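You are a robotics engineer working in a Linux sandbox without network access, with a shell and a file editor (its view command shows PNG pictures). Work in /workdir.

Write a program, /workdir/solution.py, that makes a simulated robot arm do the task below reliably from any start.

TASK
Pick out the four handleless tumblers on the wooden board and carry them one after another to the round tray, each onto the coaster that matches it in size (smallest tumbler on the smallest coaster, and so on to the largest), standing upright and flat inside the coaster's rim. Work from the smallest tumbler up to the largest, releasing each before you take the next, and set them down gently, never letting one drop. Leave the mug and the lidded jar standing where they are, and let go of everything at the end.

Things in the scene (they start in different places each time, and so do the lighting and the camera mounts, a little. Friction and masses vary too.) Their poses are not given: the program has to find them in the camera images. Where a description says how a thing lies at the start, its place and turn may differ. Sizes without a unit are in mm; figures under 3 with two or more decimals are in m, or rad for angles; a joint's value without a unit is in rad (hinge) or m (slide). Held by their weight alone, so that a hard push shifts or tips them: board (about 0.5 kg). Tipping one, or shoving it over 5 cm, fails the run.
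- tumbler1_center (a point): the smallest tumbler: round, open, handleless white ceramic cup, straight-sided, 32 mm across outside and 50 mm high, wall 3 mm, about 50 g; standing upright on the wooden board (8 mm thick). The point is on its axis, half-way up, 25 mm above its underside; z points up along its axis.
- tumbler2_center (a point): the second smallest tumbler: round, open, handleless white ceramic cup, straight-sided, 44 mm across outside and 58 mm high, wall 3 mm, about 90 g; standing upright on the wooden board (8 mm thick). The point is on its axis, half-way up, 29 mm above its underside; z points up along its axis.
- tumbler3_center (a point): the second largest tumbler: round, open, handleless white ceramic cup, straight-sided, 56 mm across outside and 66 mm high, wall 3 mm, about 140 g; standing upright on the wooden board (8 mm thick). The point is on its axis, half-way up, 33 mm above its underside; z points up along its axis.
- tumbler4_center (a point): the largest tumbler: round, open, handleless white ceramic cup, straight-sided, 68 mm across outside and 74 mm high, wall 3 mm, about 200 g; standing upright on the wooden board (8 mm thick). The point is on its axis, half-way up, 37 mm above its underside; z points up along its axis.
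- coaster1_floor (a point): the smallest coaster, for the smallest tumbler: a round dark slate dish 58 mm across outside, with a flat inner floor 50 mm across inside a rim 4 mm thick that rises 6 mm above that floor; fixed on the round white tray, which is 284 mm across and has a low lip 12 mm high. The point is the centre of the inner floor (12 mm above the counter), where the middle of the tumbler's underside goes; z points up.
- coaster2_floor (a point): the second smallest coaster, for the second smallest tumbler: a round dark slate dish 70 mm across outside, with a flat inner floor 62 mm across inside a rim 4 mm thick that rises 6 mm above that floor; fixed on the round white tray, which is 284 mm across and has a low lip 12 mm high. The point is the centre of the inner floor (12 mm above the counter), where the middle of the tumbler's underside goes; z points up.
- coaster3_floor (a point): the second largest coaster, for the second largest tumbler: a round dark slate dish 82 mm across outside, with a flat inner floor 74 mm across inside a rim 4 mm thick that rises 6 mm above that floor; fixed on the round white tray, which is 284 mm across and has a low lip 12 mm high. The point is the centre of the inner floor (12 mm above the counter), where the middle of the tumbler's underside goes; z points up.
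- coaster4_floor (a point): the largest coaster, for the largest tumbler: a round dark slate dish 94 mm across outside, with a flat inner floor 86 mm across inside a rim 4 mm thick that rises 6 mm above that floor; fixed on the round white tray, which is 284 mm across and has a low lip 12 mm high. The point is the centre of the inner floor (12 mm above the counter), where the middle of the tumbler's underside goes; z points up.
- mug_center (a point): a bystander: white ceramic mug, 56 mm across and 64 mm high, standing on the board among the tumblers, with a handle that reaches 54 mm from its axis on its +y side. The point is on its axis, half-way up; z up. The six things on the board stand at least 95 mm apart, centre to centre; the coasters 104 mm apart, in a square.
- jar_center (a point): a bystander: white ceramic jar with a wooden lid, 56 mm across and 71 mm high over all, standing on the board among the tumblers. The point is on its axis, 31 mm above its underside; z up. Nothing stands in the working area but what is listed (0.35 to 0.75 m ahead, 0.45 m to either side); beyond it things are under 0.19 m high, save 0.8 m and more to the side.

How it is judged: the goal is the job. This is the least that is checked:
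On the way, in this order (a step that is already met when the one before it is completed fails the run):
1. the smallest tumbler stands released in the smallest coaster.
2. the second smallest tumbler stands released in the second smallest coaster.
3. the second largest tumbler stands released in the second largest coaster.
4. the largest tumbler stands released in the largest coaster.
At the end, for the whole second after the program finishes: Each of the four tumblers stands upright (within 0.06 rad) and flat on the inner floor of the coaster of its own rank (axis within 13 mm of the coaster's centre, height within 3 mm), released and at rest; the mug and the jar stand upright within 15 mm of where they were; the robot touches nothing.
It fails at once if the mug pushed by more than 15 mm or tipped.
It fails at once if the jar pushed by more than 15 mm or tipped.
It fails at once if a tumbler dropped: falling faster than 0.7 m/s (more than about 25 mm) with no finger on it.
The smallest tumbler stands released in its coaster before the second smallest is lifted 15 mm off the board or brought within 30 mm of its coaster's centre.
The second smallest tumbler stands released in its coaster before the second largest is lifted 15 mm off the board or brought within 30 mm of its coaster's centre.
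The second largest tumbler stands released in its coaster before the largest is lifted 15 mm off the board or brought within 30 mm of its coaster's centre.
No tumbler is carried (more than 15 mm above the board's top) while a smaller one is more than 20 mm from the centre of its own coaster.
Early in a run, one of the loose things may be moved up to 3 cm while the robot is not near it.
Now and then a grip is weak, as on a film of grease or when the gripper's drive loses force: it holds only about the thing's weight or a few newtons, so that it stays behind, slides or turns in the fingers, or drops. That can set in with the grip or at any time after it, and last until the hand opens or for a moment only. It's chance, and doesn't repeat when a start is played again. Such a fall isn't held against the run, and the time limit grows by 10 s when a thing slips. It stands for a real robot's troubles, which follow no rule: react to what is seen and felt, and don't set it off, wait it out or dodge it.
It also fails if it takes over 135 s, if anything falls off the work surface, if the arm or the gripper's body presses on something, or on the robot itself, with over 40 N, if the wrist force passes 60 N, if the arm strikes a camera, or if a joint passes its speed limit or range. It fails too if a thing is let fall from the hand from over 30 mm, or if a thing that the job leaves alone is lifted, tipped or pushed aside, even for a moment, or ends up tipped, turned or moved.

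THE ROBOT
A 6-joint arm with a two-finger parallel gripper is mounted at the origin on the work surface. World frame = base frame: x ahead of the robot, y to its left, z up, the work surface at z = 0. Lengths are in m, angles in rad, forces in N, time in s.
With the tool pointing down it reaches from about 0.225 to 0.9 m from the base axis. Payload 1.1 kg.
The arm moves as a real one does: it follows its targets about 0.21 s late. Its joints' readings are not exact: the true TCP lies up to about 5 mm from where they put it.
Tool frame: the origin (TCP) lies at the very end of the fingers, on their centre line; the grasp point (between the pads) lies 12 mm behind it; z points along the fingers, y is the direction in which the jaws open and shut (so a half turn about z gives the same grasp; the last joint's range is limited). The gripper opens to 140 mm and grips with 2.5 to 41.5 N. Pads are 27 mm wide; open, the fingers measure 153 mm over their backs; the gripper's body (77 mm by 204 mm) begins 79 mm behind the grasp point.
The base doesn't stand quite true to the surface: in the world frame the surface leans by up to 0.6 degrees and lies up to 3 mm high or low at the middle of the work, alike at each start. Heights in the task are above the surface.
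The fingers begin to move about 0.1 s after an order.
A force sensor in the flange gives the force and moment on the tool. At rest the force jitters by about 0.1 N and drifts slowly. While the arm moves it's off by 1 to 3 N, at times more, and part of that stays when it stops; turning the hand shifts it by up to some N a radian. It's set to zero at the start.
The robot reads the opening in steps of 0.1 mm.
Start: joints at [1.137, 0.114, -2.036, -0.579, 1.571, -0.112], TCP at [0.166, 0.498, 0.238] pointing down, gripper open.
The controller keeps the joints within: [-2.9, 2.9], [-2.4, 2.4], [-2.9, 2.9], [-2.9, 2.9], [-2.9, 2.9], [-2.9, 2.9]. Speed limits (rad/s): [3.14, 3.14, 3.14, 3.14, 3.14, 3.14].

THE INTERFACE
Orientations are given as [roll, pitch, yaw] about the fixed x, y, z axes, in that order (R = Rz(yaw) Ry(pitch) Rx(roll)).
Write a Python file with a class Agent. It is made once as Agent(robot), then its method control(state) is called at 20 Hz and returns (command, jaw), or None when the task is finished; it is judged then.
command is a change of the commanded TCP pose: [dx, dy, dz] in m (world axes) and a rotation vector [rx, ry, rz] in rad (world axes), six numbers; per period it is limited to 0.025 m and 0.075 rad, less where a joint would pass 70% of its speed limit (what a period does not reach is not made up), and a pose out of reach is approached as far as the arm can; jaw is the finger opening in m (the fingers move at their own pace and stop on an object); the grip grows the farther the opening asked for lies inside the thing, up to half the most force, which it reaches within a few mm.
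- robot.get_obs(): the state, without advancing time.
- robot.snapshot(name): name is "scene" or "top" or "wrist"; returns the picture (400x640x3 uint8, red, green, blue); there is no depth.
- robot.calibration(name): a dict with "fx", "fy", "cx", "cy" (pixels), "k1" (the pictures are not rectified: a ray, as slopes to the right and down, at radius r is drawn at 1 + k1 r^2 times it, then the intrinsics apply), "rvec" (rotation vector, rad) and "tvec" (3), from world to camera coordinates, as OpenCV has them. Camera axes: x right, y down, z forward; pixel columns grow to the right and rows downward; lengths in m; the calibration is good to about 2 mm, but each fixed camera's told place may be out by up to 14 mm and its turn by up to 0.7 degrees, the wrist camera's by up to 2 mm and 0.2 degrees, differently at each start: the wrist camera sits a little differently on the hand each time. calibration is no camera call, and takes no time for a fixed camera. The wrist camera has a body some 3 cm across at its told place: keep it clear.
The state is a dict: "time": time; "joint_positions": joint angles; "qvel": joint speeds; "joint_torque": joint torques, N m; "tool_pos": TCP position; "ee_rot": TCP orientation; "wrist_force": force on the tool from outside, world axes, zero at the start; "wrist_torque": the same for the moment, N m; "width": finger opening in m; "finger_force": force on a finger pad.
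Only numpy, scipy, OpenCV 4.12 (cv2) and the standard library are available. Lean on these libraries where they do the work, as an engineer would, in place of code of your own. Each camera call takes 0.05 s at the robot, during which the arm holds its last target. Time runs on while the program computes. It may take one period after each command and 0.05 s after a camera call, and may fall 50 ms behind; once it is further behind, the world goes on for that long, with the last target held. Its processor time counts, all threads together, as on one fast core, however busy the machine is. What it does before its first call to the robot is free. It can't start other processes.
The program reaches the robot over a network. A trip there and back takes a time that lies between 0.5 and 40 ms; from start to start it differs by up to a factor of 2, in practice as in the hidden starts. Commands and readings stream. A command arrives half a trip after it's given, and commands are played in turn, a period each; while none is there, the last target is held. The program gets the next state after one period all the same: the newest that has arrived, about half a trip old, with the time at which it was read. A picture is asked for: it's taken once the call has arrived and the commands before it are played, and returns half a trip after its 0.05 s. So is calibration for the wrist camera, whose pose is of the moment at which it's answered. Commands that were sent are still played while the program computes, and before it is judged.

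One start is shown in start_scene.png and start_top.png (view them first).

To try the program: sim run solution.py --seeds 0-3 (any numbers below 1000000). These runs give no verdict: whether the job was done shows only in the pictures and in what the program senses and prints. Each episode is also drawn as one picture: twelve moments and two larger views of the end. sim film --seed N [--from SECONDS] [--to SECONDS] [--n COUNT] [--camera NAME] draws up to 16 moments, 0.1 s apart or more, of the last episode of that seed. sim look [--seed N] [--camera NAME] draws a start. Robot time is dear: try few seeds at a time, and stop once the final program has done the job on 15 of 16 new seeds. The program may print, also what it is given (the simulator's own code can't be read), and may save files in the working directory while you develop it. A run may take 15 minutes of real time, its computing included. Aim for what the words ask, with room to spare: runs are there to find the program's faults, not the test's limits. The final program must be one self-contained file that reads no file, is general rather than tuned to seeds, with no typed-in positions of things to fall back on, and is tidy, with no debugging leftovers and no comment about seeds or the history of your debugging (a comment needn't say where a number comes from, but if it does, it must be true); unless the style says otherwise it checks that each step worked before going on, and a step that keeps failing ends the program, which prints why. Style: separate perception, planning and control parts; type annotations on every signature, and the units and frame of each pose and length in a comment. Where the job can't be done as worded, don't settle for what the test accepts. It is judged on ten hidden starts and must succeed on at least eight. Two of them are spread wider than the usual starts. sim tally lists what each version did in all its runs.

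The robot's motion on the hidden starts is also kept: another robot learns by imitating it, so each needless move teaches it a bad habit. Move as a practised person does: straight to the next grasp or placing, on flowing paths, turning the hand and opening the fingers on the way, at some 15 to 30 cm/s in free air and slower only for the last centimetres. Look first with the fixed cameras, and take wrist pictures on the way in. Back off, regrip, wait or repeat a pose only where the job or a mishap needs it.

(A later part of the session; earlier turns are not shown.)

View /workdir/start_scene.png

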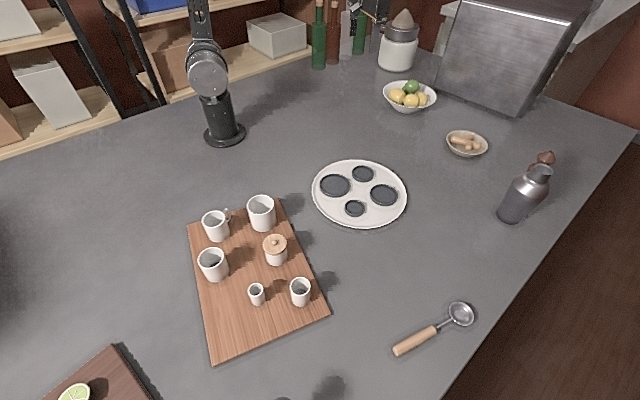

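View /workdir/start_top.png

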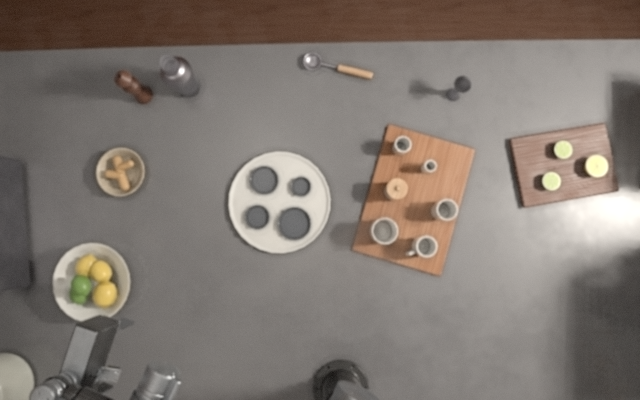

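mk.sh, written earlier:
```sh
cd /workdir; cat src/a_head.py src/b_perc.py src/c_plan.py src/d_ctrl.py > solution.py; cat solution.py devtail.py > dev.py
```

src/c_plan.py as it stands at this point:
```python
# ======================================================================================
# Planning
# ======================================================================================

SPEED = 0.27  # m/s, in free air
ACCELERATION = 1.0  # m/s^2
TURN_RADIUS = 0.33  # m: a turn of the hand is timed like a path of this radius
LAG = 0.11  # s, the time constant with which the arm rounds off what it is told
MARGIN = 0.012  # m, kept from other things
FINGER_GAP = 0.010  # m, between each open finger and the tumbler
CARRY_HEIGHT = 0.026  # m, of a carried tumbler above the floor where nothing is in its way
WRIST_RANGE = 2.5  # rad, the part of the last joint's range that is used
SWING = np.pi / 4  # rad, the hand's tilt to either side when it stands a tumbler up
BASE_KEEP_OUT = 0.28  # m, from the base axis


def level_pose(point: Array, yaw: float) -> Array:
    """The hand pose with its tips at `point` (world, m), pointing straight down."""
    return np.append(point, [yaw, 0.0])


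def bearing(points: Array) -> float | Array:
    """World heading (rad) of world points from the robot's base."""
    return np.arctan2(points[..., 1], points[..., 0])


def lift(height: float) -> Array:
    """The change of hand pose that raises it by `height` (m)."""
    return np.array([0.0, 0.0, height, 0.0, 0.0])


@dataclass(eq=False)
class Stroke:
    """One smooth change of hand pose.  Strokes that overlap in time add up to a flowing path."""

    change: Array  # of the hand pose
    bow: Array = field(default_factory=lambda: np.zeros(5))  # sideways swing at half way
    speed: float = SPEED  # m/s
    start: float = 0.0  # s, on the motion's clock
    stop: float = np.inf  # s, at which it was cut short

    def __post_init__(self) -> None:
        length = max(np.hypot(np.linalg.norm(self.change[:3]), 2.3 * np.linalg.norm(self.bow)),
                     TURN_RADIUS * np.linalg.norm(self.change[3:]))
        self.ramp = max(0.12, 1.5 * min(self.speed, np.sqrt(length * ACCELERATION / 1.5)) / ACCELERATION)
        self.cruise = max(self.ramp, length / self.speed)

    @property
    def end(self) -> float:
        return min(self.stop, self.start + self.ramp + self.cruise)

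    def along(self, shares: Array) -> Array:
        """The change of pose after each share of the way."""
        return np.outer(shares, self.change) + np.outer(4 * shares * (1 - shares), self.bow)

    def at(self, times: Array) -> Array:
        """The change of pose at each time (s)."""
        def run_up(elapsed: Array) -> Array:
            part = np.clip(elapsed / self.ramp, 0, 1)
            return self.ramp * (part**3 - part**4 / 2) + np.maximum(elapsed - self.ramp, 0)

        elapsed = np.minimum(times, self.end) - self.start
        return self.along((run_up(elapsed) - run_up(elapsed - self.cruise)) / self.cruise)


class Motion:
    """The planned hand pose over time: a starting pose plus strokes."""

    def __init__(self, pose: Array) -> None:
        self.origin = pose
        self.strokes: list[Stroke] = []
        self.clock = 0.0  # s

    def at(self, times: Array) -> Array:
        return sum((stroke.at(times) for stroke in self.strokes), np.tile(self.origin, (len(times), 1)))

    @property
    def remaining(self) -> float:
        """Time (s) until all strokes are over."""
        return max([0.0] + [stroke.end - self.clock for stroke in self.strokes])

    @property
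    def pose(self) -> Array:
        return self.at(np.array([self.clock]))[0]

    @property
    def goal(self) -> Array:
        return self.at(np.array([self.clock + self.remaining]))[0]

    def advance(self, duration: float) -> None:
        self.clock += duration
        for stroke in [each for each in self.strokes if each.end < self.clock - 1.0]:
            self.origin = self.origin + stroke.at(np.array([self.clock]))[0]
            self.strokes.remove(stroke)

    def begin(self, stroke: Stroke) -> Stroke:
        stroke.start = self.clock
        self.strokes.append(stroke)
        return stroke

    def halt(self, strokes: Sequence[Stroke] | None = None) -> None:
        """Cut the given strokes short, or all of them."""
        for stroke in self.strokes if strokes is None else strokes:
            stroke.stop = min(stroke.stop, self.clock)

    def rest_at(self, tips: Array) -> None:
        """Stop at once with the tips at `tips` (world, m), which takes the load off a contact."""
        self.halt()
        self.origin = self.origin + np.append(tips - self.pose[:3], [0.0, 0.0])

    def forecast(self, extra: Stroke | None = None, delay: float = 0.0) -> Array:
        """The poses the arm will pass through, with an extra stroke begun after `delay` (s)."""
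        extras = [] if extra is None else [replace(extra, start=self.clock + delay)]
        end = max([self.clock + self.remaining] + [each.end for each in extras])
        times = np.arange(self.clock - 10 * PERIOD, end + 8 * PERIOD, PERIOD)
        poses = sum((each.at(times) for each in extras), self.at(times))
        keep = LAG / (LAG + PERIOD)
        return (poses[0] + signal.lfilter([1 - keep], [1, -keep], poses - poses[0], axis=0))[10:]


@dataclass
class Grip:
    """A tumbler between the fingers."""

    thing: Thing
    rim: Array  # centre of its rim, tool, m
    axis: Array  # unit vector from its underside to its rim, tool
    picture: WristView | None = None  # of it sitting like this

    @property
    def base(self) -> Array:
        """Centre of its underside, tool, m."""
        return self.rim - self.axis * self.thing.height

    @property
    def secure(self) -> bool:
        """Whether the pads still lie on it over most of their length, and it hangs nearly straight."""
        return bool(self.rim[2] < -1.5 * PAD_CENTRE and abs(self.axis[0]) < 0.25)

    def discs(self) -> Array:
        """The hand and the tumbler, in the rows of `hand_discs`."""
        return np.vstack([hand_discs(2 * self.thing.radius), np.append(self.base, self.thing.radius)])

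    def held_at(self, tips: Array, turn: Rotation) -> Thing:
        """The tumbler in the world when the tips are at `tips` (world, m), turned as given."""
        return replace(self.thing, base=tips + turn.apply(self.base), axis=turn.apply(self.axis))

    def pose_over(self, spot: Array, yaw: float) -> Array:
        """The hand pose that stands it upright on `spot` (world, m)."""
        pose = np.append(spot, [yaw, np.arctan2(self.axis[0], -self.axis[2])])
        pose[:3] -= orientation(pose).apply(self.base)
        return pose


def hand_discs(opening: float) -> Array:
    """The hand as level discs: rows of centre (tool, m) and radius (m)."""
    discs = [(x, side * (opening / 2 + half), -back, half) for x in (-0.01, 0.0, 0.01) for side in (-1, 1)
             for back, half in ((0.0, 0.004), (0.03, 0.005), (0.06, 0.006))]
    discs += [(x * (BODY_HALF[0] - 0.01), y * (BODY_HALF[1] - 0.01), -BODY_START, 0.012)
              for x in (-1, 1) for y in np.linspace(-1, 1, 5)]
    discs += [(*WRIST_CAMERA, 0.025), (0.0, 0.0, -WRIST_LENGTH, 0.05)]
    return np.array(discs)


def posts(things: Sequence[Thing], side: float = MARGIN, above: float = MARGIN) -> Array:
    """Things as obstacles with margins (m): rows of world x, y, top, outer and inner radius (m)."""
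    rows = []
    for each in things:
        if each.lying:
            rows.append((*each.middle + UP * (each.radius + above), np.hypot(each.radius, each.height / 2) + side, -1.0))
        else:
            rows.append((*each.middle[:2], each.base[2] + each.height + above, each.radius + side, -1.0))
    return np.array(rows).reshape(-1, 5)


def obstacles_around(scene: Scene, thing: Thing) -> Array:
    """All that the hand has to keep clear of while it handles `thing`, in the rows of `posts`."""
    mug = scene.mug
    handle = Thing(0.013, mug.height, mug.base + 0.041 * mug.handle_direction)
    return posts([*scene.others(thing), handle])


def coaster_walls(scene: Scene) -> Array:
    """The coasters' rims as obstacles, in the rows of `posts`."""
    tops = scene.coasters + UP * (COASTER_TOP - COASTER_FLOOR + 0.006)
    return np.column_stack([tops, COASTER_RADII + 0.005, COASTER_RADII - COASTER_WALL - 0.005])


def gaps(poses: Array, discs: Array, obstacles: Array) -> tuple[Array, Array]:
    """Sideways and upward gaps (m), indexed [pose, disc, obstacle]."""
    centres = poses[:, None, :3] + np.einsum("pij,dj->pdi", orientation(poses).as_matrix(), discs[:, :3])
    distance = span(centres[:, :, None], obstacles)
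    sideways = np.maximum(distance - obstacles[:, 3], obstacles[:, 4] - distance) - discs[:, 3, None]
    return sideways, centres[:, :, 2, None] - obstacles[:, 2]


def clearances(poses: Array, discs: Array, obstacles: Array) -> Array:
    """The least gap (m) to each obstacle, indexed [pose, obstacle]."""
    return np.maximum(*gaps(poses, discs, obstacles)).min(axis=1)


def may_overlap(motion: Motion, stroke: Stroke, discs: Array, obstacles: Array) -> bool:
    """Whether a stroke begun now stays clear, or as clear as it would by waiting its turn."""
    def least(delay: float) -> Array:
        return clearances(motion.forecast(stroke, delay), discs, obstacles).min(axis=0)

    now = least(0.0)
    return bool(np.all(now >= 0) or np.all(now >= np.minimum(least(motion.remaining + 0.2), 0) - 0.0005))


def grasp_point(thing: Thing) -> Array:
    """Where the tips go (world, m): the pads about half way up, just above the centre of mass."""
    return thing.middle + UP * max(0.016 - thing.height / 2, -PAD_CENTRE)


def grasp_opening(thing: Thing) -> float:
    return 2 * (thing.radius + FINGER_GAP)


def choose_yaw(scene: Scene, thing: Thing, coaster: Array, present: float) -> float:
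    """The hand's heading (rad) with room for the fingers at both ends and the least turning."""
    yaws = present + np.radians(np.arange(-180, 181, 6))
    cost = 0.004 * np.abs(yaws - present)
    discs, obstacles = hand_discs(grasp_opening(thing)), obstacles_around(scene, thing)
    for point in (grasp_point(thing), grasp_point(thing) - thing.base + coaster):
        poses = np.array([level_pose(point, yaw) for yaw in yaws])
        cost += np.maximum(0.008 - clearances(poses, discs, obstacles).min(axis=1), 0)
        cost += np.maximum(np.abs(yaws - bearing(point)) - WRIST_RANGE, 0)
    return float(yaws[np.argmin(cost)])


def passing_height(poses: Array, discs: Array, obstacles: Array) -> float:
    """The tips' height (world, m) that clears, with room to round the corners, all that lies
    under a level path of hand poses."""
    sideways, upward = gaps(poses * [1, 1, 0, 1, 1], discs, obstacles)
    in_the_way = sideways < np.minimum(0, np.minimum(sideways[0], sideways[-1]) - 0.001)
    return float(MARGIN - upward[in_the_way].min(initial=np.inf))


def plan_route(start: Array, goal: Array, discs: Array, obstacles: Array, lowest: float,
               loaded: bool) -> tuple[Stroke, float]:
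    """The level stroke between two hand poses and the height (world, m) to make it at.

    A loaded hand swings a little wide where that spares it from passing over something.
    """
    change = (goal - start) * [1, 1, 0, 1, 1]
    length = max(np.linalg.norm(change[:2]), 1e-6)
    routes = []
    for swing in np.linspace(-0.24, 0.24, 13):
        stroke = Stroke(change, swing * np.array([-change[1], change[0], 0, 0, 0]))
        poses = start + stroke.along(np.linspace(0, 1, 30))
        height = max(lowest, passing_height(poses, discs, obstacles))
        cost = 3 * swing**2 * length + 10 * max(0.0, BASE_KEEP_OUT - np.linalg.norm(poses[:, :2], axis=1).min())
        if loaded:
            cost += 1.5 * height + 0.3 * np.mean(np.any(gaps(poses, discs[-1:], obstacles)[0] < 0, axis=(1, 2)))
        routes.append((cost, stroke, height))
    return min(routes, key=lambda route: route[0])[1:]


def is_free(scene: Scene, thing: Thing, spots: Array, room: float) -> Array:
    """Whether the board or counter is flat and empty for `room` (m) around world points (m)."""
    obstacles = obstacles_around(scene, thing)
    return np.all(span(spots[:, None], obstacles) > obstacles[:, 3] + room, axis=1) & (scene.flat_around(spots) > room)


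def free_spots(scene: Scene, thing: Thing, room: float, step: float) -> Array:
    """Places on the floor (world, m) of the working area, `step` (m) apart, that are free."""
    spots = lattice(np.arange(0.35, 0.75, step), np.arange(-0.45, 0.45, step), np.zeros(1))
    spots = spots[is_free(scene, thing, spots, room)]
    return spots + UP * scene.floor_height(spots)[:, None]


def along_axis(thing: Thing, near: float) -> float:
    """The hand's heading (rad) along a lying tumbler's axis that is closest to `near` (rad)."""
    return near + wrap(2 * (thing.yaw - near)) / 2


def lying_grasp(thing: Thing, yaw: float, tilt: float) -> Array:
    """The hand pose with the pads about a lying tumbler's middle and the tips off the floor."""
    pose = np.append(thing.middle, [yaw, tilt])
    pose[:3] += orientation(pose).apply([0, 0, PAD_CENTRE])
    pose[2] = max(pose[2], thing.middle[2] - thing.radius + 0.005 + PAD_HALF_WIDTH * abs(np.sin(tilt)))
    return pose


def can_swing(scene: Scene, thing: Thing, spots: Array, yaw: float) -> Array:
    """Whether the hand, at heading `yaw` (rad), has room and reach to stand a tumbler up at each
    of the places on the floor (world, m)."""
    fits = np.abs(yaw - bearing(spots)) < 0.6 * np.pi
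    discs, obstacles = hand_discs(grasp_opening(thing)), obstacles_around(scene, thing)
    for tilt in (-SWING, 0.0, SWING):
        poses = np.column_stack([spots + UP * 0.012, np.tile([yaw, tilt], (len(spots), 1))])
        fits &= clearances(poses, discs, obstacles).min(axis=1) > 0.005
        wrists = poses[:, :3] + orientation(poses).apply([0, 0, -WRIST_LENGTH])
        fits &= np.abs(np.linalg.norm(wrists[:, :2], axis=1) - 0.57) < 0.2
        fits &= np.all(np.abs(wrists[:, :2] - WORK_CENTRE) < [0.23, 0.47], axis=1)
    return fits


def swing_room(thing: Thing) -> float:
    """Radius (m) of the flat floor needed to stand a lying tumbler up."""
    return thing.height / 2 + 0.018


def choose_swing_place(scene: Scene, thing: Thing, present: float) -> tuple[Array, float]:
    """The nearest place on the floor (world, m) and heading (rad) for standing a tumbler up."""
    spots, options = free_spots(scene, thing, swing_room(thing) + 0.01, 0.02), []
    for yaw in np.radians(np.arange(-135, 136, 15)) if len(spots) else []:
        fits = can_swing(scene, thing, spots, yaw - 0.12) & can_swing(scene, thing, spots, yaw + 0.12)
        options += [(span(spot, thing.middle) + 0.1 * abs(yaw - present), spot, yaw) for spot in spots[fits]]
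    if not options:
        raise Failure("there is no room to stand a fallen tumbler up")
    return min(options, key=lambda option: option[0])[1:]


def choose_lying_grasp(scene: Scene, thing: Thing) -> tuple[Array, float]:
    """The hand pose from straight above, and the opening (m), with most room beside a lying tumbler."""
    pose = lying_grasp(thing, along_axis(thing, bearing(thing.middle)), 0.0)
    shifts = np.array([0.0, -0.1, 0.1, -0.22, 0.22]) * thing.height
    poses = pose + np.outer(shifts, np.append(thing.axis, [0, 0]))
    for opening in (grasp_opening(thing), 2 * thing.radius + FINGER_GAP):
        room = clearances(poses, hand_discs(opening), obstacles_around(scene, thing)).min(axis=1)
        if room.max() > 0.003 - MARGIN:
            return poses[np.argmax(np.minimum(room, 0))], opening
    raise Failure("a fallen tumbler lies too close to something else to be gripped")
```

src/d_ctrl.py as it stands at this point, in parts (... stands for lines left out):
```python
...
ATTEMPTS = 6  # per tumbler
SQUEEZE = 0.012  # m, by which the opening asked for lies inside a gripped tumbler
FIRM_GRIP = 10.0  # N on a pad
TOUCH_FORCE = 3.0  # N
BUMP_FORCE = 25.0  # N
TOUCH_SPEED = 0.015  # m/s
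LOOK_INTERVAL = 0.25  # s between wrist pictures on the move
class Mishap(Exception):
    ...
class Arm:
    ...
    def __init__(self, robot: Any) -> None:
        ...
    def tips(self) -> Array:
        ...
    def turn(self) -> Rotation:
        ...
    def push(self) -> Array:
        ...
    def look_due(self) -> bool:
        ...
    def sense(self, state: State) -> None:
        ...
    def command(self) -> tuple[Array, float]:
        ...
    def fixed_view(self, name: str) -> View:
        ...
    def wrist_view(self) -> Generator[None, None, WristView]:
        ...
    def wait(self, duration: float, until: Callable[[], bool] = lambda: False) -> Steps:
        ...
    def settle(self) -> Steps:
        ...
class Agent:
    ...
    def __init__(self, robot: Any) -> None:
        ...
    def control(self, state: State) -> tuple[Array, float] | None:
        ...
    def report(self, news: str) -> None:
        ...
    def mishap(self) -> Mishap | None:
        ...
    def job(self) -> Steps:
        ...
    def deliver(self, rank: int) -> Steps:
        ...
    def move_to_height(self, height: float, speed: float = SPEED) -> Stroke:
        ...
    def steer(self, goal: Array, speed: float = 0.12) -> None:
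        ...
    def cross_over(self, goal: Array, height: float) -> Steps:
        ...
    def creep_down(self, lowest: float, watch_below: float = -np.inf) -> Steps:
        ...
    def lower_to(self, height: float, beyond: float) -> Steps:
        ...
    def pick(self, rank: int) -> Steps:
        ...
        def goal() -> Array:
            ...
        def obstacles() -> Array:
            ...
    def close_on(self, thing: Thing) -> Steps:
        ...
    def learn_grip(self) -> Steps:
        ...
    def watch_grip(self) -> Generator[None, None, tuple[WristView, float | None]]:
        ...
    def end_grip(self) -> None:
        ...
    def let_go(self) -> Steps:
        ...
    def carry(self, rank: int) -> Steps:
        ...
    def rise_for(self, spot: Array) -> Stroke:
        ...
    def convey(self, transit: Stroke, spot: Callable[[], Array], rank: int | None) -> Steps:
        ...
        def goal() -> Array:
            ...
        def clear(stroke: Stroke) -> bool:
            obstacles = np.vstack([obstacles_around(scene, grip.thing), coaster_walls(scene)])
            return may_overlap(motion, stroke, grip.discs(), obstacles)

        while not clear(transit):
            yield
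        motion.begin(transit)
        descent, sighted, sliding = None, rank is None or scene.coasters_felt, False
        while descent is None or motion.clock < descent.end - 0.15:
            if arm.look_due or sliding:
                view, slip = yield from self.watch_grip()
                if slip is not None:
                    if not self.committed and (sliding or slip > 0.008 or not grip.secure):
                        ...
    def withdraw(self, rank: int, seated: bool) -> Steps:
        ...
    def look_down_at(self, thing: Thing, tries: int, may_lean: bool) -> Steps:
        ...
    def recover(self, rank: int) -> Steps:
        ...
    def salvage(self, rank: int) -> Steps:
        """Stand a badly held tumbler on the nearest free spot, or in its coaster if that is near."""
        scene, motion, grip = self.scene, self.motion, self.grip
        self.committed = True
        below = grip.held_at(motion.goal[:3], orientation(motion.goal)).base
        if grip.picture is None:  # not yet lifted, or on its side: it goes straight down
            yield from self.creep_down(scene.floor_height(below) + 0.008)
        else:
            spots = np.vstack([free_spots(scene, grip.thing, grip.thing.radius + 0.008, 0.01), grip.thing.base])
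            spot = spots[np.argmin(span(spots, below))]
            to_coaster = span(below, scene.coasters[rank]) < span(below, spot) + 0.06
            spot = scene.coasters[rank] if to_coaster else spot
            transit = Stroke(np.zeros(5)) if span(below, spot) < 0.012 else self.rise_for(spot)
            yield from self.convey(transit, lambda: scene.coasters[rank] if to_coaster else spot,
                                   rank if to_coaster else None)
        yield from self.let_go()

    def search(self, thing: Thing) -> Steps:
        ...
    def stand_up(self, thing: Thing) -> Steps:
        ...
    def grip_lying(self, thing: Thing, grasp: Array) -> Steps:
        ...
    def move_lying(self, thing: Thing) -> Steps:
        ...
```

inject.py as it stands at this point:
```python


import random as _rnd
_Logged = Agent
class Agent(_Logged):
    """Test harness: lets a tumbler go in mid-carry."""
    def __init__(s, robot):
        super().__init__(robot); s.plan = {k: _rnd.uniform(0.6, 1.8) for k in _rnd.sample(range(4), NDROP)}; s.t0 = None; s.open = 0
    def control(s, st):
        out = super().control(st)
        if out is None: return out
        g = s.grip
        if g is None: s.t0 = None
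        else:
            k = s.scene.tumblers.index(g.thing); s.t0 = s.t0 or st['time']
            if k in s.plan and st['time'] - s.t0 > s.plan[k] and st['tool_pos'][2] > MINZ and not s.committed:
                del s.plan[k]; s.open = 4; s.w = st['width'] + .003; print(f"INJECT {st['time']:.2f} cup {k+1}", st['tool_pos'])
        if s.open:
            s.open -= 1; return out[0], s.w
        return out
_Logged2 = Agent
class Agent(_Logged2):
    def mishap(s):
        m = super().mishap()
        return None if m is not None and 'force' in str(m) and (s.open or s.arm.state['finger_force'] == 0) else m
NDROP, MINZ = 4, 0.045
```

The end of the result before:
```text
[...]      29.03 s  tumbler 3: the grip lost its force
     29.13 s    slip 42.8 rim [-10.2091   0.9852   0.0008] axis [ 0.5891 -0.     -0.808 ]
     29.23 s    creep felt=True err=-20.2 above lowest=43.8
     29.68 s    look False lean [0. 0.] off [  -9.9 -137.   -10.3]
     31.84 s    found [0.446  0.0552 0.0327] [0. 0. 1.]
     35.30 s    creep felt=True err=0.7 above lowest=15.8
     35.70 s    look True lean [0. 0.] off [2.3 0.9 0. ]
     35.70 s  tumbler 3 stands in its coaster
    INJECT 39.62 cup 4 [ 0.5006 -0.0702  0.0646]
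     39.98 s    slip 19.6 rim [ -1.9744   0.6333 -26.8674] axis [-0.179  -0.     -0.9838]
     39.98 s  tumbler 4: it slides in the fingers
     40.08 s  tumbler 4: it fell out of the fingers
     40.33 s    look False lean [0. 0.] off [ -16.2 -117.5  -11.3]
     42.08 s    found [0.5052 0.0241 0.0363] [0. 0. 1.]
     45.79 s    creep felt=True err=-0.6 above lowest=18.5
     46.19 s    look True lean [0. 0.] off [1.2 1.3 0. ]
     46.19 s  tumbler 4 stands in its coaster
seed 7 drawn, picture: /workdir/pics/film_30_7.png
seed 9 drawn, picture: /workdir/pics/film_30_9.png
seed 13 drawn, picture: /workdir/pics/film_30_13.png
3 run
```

```bash
cd /workdir; sim film --seed 7 --from 24 --to 42 --n 16; python3 lg.py 5148746 5.5 9 >/dev/null; python3 lg.py 9865999 28.7 29.8 | cut -c1-150;python3 lg.py 5148746 5.5 9 >/dev/null
```

View /workdir/m.png

```text
picture: /workdir/pics/part_1_7.png
28.73 [0.4754 0.0107 0.0592 0.8301 0.    ] [ 0.4829 -0.0572  0.0833] 0.044 0.0553 20.8 [ 0.7  0.1 -1.8] 0.000
28.78 [0.4728 0.0307 0.0592 0.8301 0.    ] [ 0.4819 -0.0441  0.077 ] 0.044 0.0553 20.8 [ 1.8  1.3 -2.8] 0.000
28.83 [0.4699 0.0508 0.0592 0.8301 0.    ] [ 0.4805 -0.0306  0.0716] 0.044 0.0553 20.8 [ 0.7  1.2 -1.9] 0.023
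28.93 [0.4675 0.0644 0.0592 0.8301 0.    ] [ 0.4774 -0.0026  0.0646] 0.044 0.0572 0.0 [2.2 1.5 0. ] 0.000
28.98 [0.4651 0.0779 0.0592 0.8301 0.    ] [0.4762 0.0102 0.0631] 0.044 0.0579 0.0 [ 0.7  1.6 -0.2] 0.003
29.03 [0.465  0.0785 0.0592 0.8301 0.    ] [0.4748 0.0231 0.0623] 0.044 0.0582 0.2 [ 2.2 -0.1  1. ] 0.009
29.08 [0.4642 0.0827 0.0592 0.8301 0.0037] [0.4732 0.0366 0.0618] 0.044 0.0583 0.1 [1.3 2.  0.8] 0.037
29.18 [0.4632 0.0884 0.0592 0.8301 0.0143] [0.4696 0.0589 0.0613] 0.044 0.0537 17.4 [0.6 1.3 0.5] 0.000
29.23 [0.4632 0.0884 0.0602 0.8301 0.0143] [0.4691 0.066  0.0617] 0.076 0.0520 27.0 [1.6 1.8 4.3] 0.002
29.28 [0.4632 0.0884 0.0602 0.8301 0.0143] [0.4701 0.0702 0.0629] 0.076 0.0518 25.4 [ 3.7 -6.6  8.5] 0.000
29.33 [0.4632 0.0884 0.0602 0.8301 0.0143] [0.4711 0.0743 0.0641] 0.076 0.0518 23.8 [ 4.5 -6.7 10.2] 0.000
29.38 [0.4632 0.0884 0.0602 0.8301 0.0143] [0.4685 0.0803 0.0629] 0.076 0.0564 0.0 [ 1.5  1.3 -0. ] 0.000
29.43 [0.4632 0.0884 0.0602 0.8301 0.0143] [0.4655 0.0832 0.0616] 0.076 0.0652 0.0 [ 0.8  1.6 -0.6] 0.000
29.48 [0.4632 0.0884 0.0602 0.8301 0.0143] [0.4638 0.0851 0.0609] 0.076 0.0721 0.0 [ 1.   1.6 -0.6] 0.000
29.53 [0.4632 0.0884 0.0602 0.8301 0.0143] [0.4634 0.0864 0.0609] 0.076 0.0747 0.0 [ 1.2  0.9 -0.1] 0.000
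29.58 [0.4632 0.0884 0.0602 0.8301 0.0143] [0.4635 0.0872 0.061 ] 0.076 0.0756 0.0 [1.2 1.1 0.3] 0.000
29.63 [0.4632 0.0884 0.0609 0.8301 0.0143] [0.4635 0.0877 0.061 ] 0.076 0.0759 0.0 [ 1.6  0.9 -0.2] 0.010
29.73 [0.4632 0.0884 0.0632 0.8301 0.0143] [0.4635 0.0884 0.061 ] 0.076 0.0760 0.0 [ 1.4  1.2 -0.1] 0.000
29.78 [0.4632 0.0884 0.0676 0.8301 0.0143] [0.4635 0.0885 0.061 ] 0.076 0.0760 0.0 [1.3 1.4 0. ] 0.000
```

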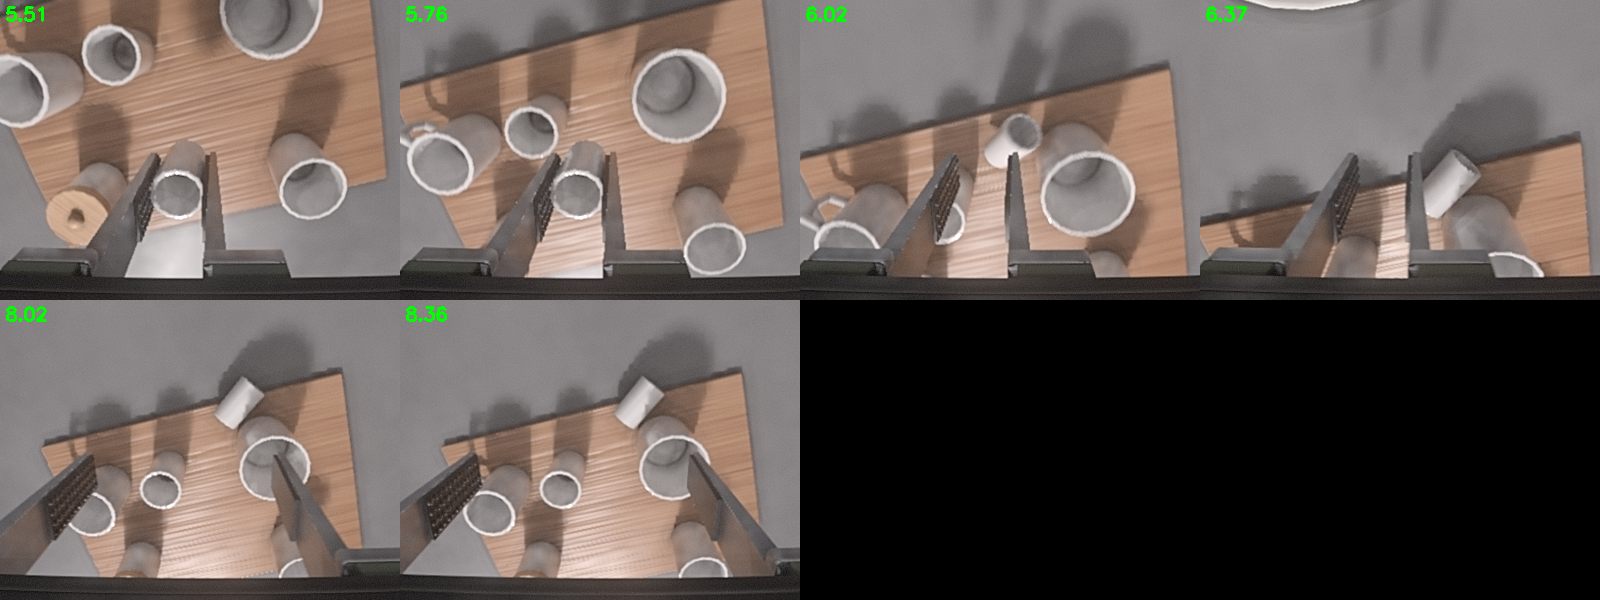

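View /workdir/pics/part_1_7.png

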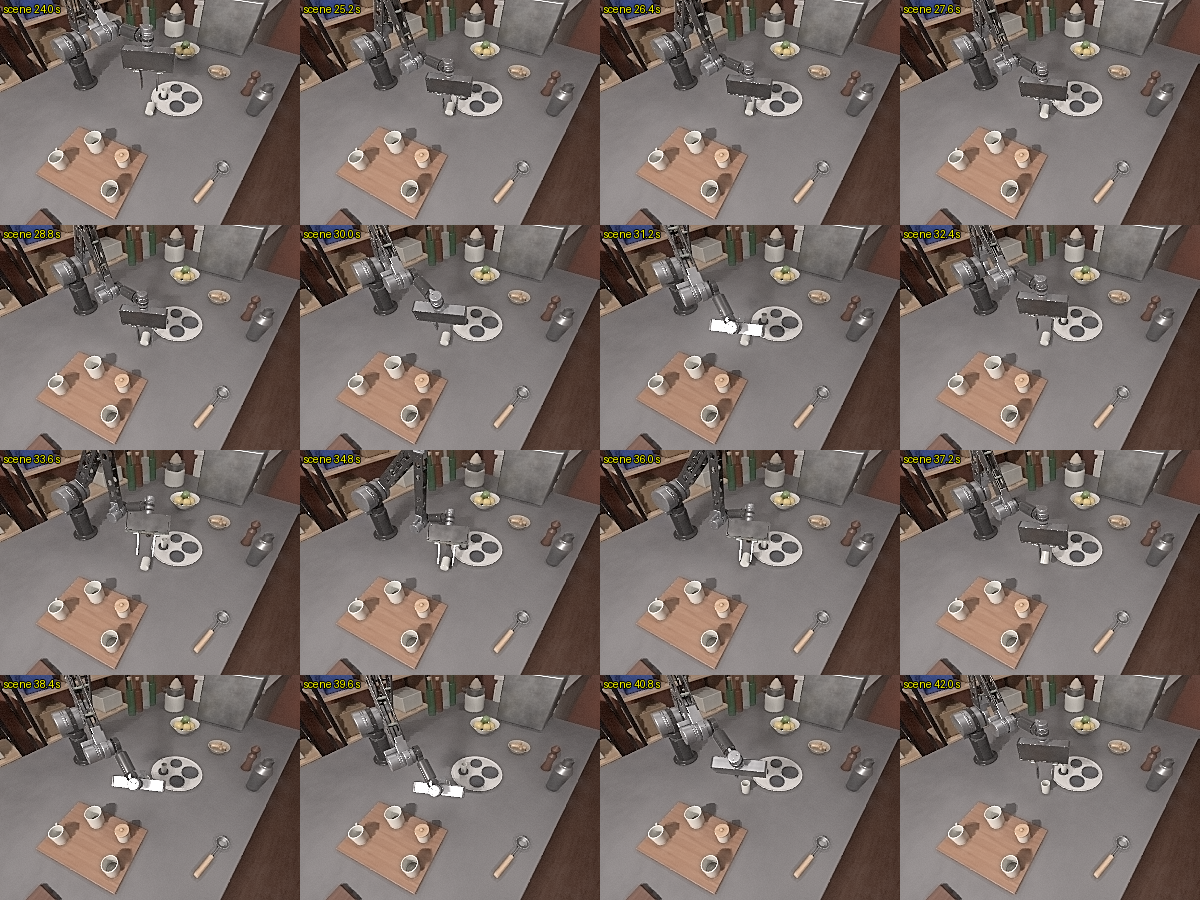

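```bash
cd /workdir; python3 - <<'E'
s=open('src/c_plan.py').read()
s=s.replace("np.array([0.0, -0.1, 0.1, -0.22, 0.22]) * thing.height","np.array([0.0, -0.15, 0.15, -0.3, 0.3, -0.45, 0.45]) * thing.height")
s=s.replace("room.max() > 0.003 - MARGIN","room.max() > 0.002 - MARGIN").replace("np.argmax(np.minimum(room, 0))","np.argmax(np.minimum(room, -MARGIN / 3))")
s=s.replace('''def along_axis''','''def nearest_stand(scene: Scene, grip: Grip, pose: Array) -> Array:
    """The free place on the floor (world, m) nearest to a hand pose where the held tumbler can be
    stood; failing that, the place it came from."""
    spots = np.vstack([grip.thing.base, free_spots(scene, grip.thing, grip.thing.radius + 0.008, 0.01)])
    poses = grip.pose_over(np.zeros(3), pose[3]) + np.pad(spots, ((0, 0), (0, 2)))
    nearest = np.argsort(span(poses, pose))[:150]
    room = clearances(poses[nearest], grip.discs(), obstacles_around(scene, grip.thing)).min(axis=1)
    fitting = nearest[(room > 0) | (nearest == 0)]
    return spots[fitting[0] if len(fitting) else 0]


def along_axis''')
open('src/c_plan.py','w').write(s)
s=open('src/d_ctrl.py').read()
s=s.replace('''            spots = np.vstack([free_spots(scene, grip.thing, grip.thing.radius + 0.008, 0.01), grip.thing.base])
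            spot = spots[np.argmin(span(spots, below))]
            to_coaster = span(below, scene.coasters[rank]) < span(below, spot) + 0.06
''','''            spot = nearest_stand(scene, grip, motion.goal)
            to_coaster = grip.straight and span(below, scene.coasters[rank]) < span(below, spot) + 0.06
''')
s=s.replace("slip > 0.008 or not grip.secure","slip > 0.008 or not (grip.deep and grip.straight)")
open('src/d_ctrl.py','w').write(s)
s=open('src/c_plan.py').read()
i=s.index('    def secure'); j=s.index('    def discs')
s=s[:i]+'''    def deep(self) -> bool:
        """Whether the pads still lie on it over most of their length."""
        return bool(self.rim[2] < -1.5 * PAD_CENTRE)

    @property
    def straight(self) -> bool:
        """Whether it is nearly in line with the fingers."""
        return bool(abs(self.axis[0]) < 0.25)

'''+s[j:]
open('src/c_plan.py','w').write(s)
s=open('inject.py').read()
s=s.replace("_rnd.sample(range(4), NDROP)","range(NDROP)").replace("NDROP, MINZ = 4, 0.045","NDROP, MINZ = 2, 0.045").replace("uniform(0.6, 1.8)","uniform(0.9, 1.5)")
open('inject.py','w').write(s)
E
sh mk.sh; rm data/r_*; sim run devdrop.py --seeds 9,14,15,16 | grep -v 'stands in\|peaks.*1[0-9]\.'
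```

```text
seed 9: ran (52.38 s, 0.65 s of it while the program computed)
  printed:
    log /workdir/data/r_1799226259285713614.pkl
    INJECT 5.91 cup 1 [ 0.5351 -0.0885  0.0956]
      6.32 s    slip 31.1 rim [-1.3912 -0.1002 -0.    ] axis [ 0.  0. -1.]
      6.32 s  tumbler 1: it slides in the fingers
      6.42 s  tumbler 1: it fell out of the fingers
      6.67 s    look False lean [0. 0.] off [ -69.3 -164.   -13.9]
      lying score 0.91
      lying score 0.91
      8.73 s    found [0.5495 0.0307 0.0141] [0.0843 0.9964 0.    ]
     12.07 s    creep felt=False err=inf above lowest=0.9
     14.32 s    creep felt=True err=inf above lowest=9.4
     14.47 s    moved to [0.5508 0.0507 0.0141] [-0.0001  1.      0.    ]
      uneven 0.194
     19.07 s    creep felt=False err=inf above lowest=0.7
     23.12 s    creep felt=True err=inf above lowest=8.7
     25.38 s    look True lean [0. 0.] off [ -87.1 -148.5  -13.9]
     28.29 s    creep felt=True err=0.3 above lowest=10.4
     28.69 s    look True lean [0. 0.] off [1.5 0.6 0. ]
    INJECT 32.21 cup 2 [ 0.4911 -0.0383  0.0542]
     32.46 s  tumbler 2: the grip lost its force
     32.61 s    slip 39.1 rim [-0.59    0.2532 -0.    ] axis [-0.  0. -1.]
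     32.66 s  tumbler 2: it fell out of the fingers
     32.91 s    look True lean [0. 0.] off [ -34.2 -233.4  -10.2]
     36.73 s    creep felt=True err=-0.3 above lowest=10.4
     37.12 s    look True lean [0. 0.] off [ 1.8  1.2 -0. ]
     43.85 s    creep felt=True err=-1.1 above lowest=14.0
     44.25 s    look True lean [0. 0.] off [1.8 1.  0. ]
     49.88 s    creep felt=True err=-0.2 above lowest=19.2
     50.27 s    look True lean [0. 0.] off [1.3 1.2 0. ]
seed 14: ran (60.09 s, 0.79 s of it while the program computed)
  printed:
    log /workdir/data/r_1799226259416301457.pkl
    INJECT 6.08 cup 1 [0.5727 0.0225 0.0542]
      6.48 s    slip 0.7 rim [ -9.3764   0.3739 -30.4212] axis [-0.435  -0.     -0.9004]
      6.48 s  tumbler 1: it slides in the fingers
      6.58 s  tumbler 1: it fell out of the fingers
      6.83 s    look False lean [0. 0.] off [ -7.9 -22.9   0. ]
      8.68 s    found [0.5847 0.0796 0.0278] [0. 0. 1.]
     12.60 s    creep felt=True err=-4.6 above lowest=5.6
     13.65 s    look True lean [-0.1188 -0.208 ] off [9.8 9.3 1.5]
     13.65 s  tumbler 1: it is not seen standing in its coaster
     13.91 s    look True lean [-0.148  -0.2368] off [11.4 10.9  2. ]
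     16.77 s    creep felt=True err=1.6 above lowest=11.9
     17.17 s    look True lean [0. 0.] off [-0.2 -0.3  0. ]
    INJECT 21.58 cup 2 [ 0.5344 -0.1139  0.1058]
     21.78 s    slip 7.2 rim [ -0.8203  -0.3317 -31.4221] axis [ 0.  0. -1.]
     21.93 s    slip 31.4 rim [-0.8203 -0.3317 -0.    ] axis [ 0.  0. -1.]
     21.93 s  tumbler 2: it slides in the fingers
     22.03 s  tumbler 2: it fell out of the fingers
     22.29 s    look False lean [0. 0.] off [  19.4 -270.1  -12.4]
      lying score 0.95
      lying score 0.92
     24.17 s    found [0.5621 0.0121 0.0214] [0.0799 0.9968 0.    ]
     27.48 s    creep felt=False err=inf above lowest=0.9
     30.12 s    creep felt=True err=inf above lowest=8.2
     30.27 s    moved to [ 0.4704 -0.0093  0.0214] [0.2588 0.9659 0.    ]
      uneven 0.173
     34.77 s    creep felt=False err=inf above lowest=0.9
     39.17 s    creep felt=True err=inf above lowest=3.7
     41.48 s    look True lean [0. 0.] off [ -83.2 -273.2  -12.4]
     45.34 s    creep felt=True err=-2.7 above lowest=8.3
     45.74 s    look True lean [0. 0.] off [ 1.5  1.5 -0. ]
     51.02 s    creep felt=True err=0.4 above lowest=15.7
     51.42 s    look True lean [0. 0.] off [ 1.7  0.5 -0. ]
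     57.59 s    creep felt=True err=-1.9 above lowest=17.5
     57.99 s    look True lean [0. 0.] off [1.5 0.9 0. ]
seed 15: stopped at 17.03 s: the force at the wrist passed 60 N (17.03 s, 0.37 s of it while the program computed)
  peaks (forces smoothed over 0.04 s; joint_speed as a share of its limit): {'wrist_N': 60.81, 'joint_speed': 0.26}
  printed:
    log /workdir/data/r_1799226259411327804.pkl
    INJECT 4.48 cup 1 [0.5607 0.2193 0.0662]
      4.68 s    slip 6.0 rim [ -1.9107  -2.5647 -21.5603] axis [ 0. -0. -1.]
      4.83 s    slip 13.5 rim [ 0.4437 -2.7921 -8.0603] axis [ 0.  0. -1.]
      4.83 s  tumbler 1: it slides in the fingers
      4.93 s  tumbler 1: it fell out of the fingers
      5.19 s    look False lean [0. 0.] off [-20.7 298.6 -22.6]
      7.05 s    found [0.5706 0.181  0.029 ] [0. 0. 1.]
     11.82 s    creep felt=True err=-2.7 above lowest=7.8
     12.22 s    look True lean [0. 0.] off [ 1.9  0.  -0. ]
    INJECT 16.25 cup 2 [ 0.4486 -0.0051  0.0567]
     16.50 s  tumbler 2: the grip lost its force
     16.75 s    slip 31.3 rim [-4.0901 -2.9498 -7.7927] axis [ 0.6594 -0.     -0.7518]
     16.95 s  tumbler 2: the hand ran into something
seed 16: ran (40.23 s, 0.34 s of it while the program computed)
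  printed:
    log /workdir/data/r_1799226259429810497.pkl
    INJECT 5.57 cup 1 [ 0.4618 -0.074   0.0558]
      5.88 s    slip 24.0 rim [ 2.6888 -1.6417 -7.7955] axis [ 0.  0. -1.]
      5.88 s  tumbler 1: it slides in the fingers
      6.12 s  tumbler 1: it fell out of the fingers
      6.38 s    look False lean [0. 0.] off [ -83.6 -173.2  -11.1]
      8.29 s    found [ 0.487  -0.01    0.0248] [0. 0. 1.]
     10.17 s  tumbler 1: the grip lost its force
     10.32 s    slip 3.6 rim [ -0.5524  -1.4823 -28.3689] axis [-0.  0. -1.]
     11.32 s    slip -3.3 rim [ -1.3516  -1.4723 -31.6772] axis [ 0.  0. -1.]
     11.32 s    creep felt=False err=-4.8 above lowest=8.8
     11.72 s    look True lean [0. 0.] off [ -94.8 -228.2  -11.5]
     14.68 s    creep felt=True err=-1.9 above lowest=7.0
     15.07 s    look True lean [0. 0.] off [1.8 1.  0. ]
    INJECT 18.63 cup 2 [0.5406 0.0723 0.0552]
     18.94 s  tumbler 2: the grip lost its force
     19.04 s    slip 22.5 rim [  1.3934  -2.584  -16.1135] axis [-0. -0. -1.]
     19.09 s    creep felt=True err=1.5 above lowest=35.4
     19.49 s    look True lean [-0.208   0.1188] off [ 12.2 -11.6   1.7]
     22.40 s    creep felt=True err=-0.7 above lowest=11.2
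     22.65 s    look True lean [0. 0.] off [ 8.  -1.2  0. ]
     22.65 s  tumbler 2: it is not seen standing in its coaster
     22.90 s    look True lean [0. 0.] off [ 8.3 -1.3  0. ]
     24.95 s    creep felt=True err=-0.0 above lowest=10.2
     25.35 s    look True lean [0. 0.] off [1.7 1.1 0. ]
     30.77 s    creep felt=True err=-0.2 above lowest=14.8
     31.17 s    look True lean [0. 0.] off [ 1.9  1.1 -0. ]
     37.73 s    creep felt=True err=-0.8 above lowest=18.1
     38.13 s    look True lean [0. 0.] off [ 1.7  1.1 -0. ]
seed 9 drawn, picture: /workdir/pics/film_34_9.png
seed 14 drawn, picture: /workdir/pics/film_34_14.png
seed 15 drawn, picture: /workdir/pics/film_34_15.png
seed 16 drawn, picture: /workdir/pics/film_34_16.png
4 run
```

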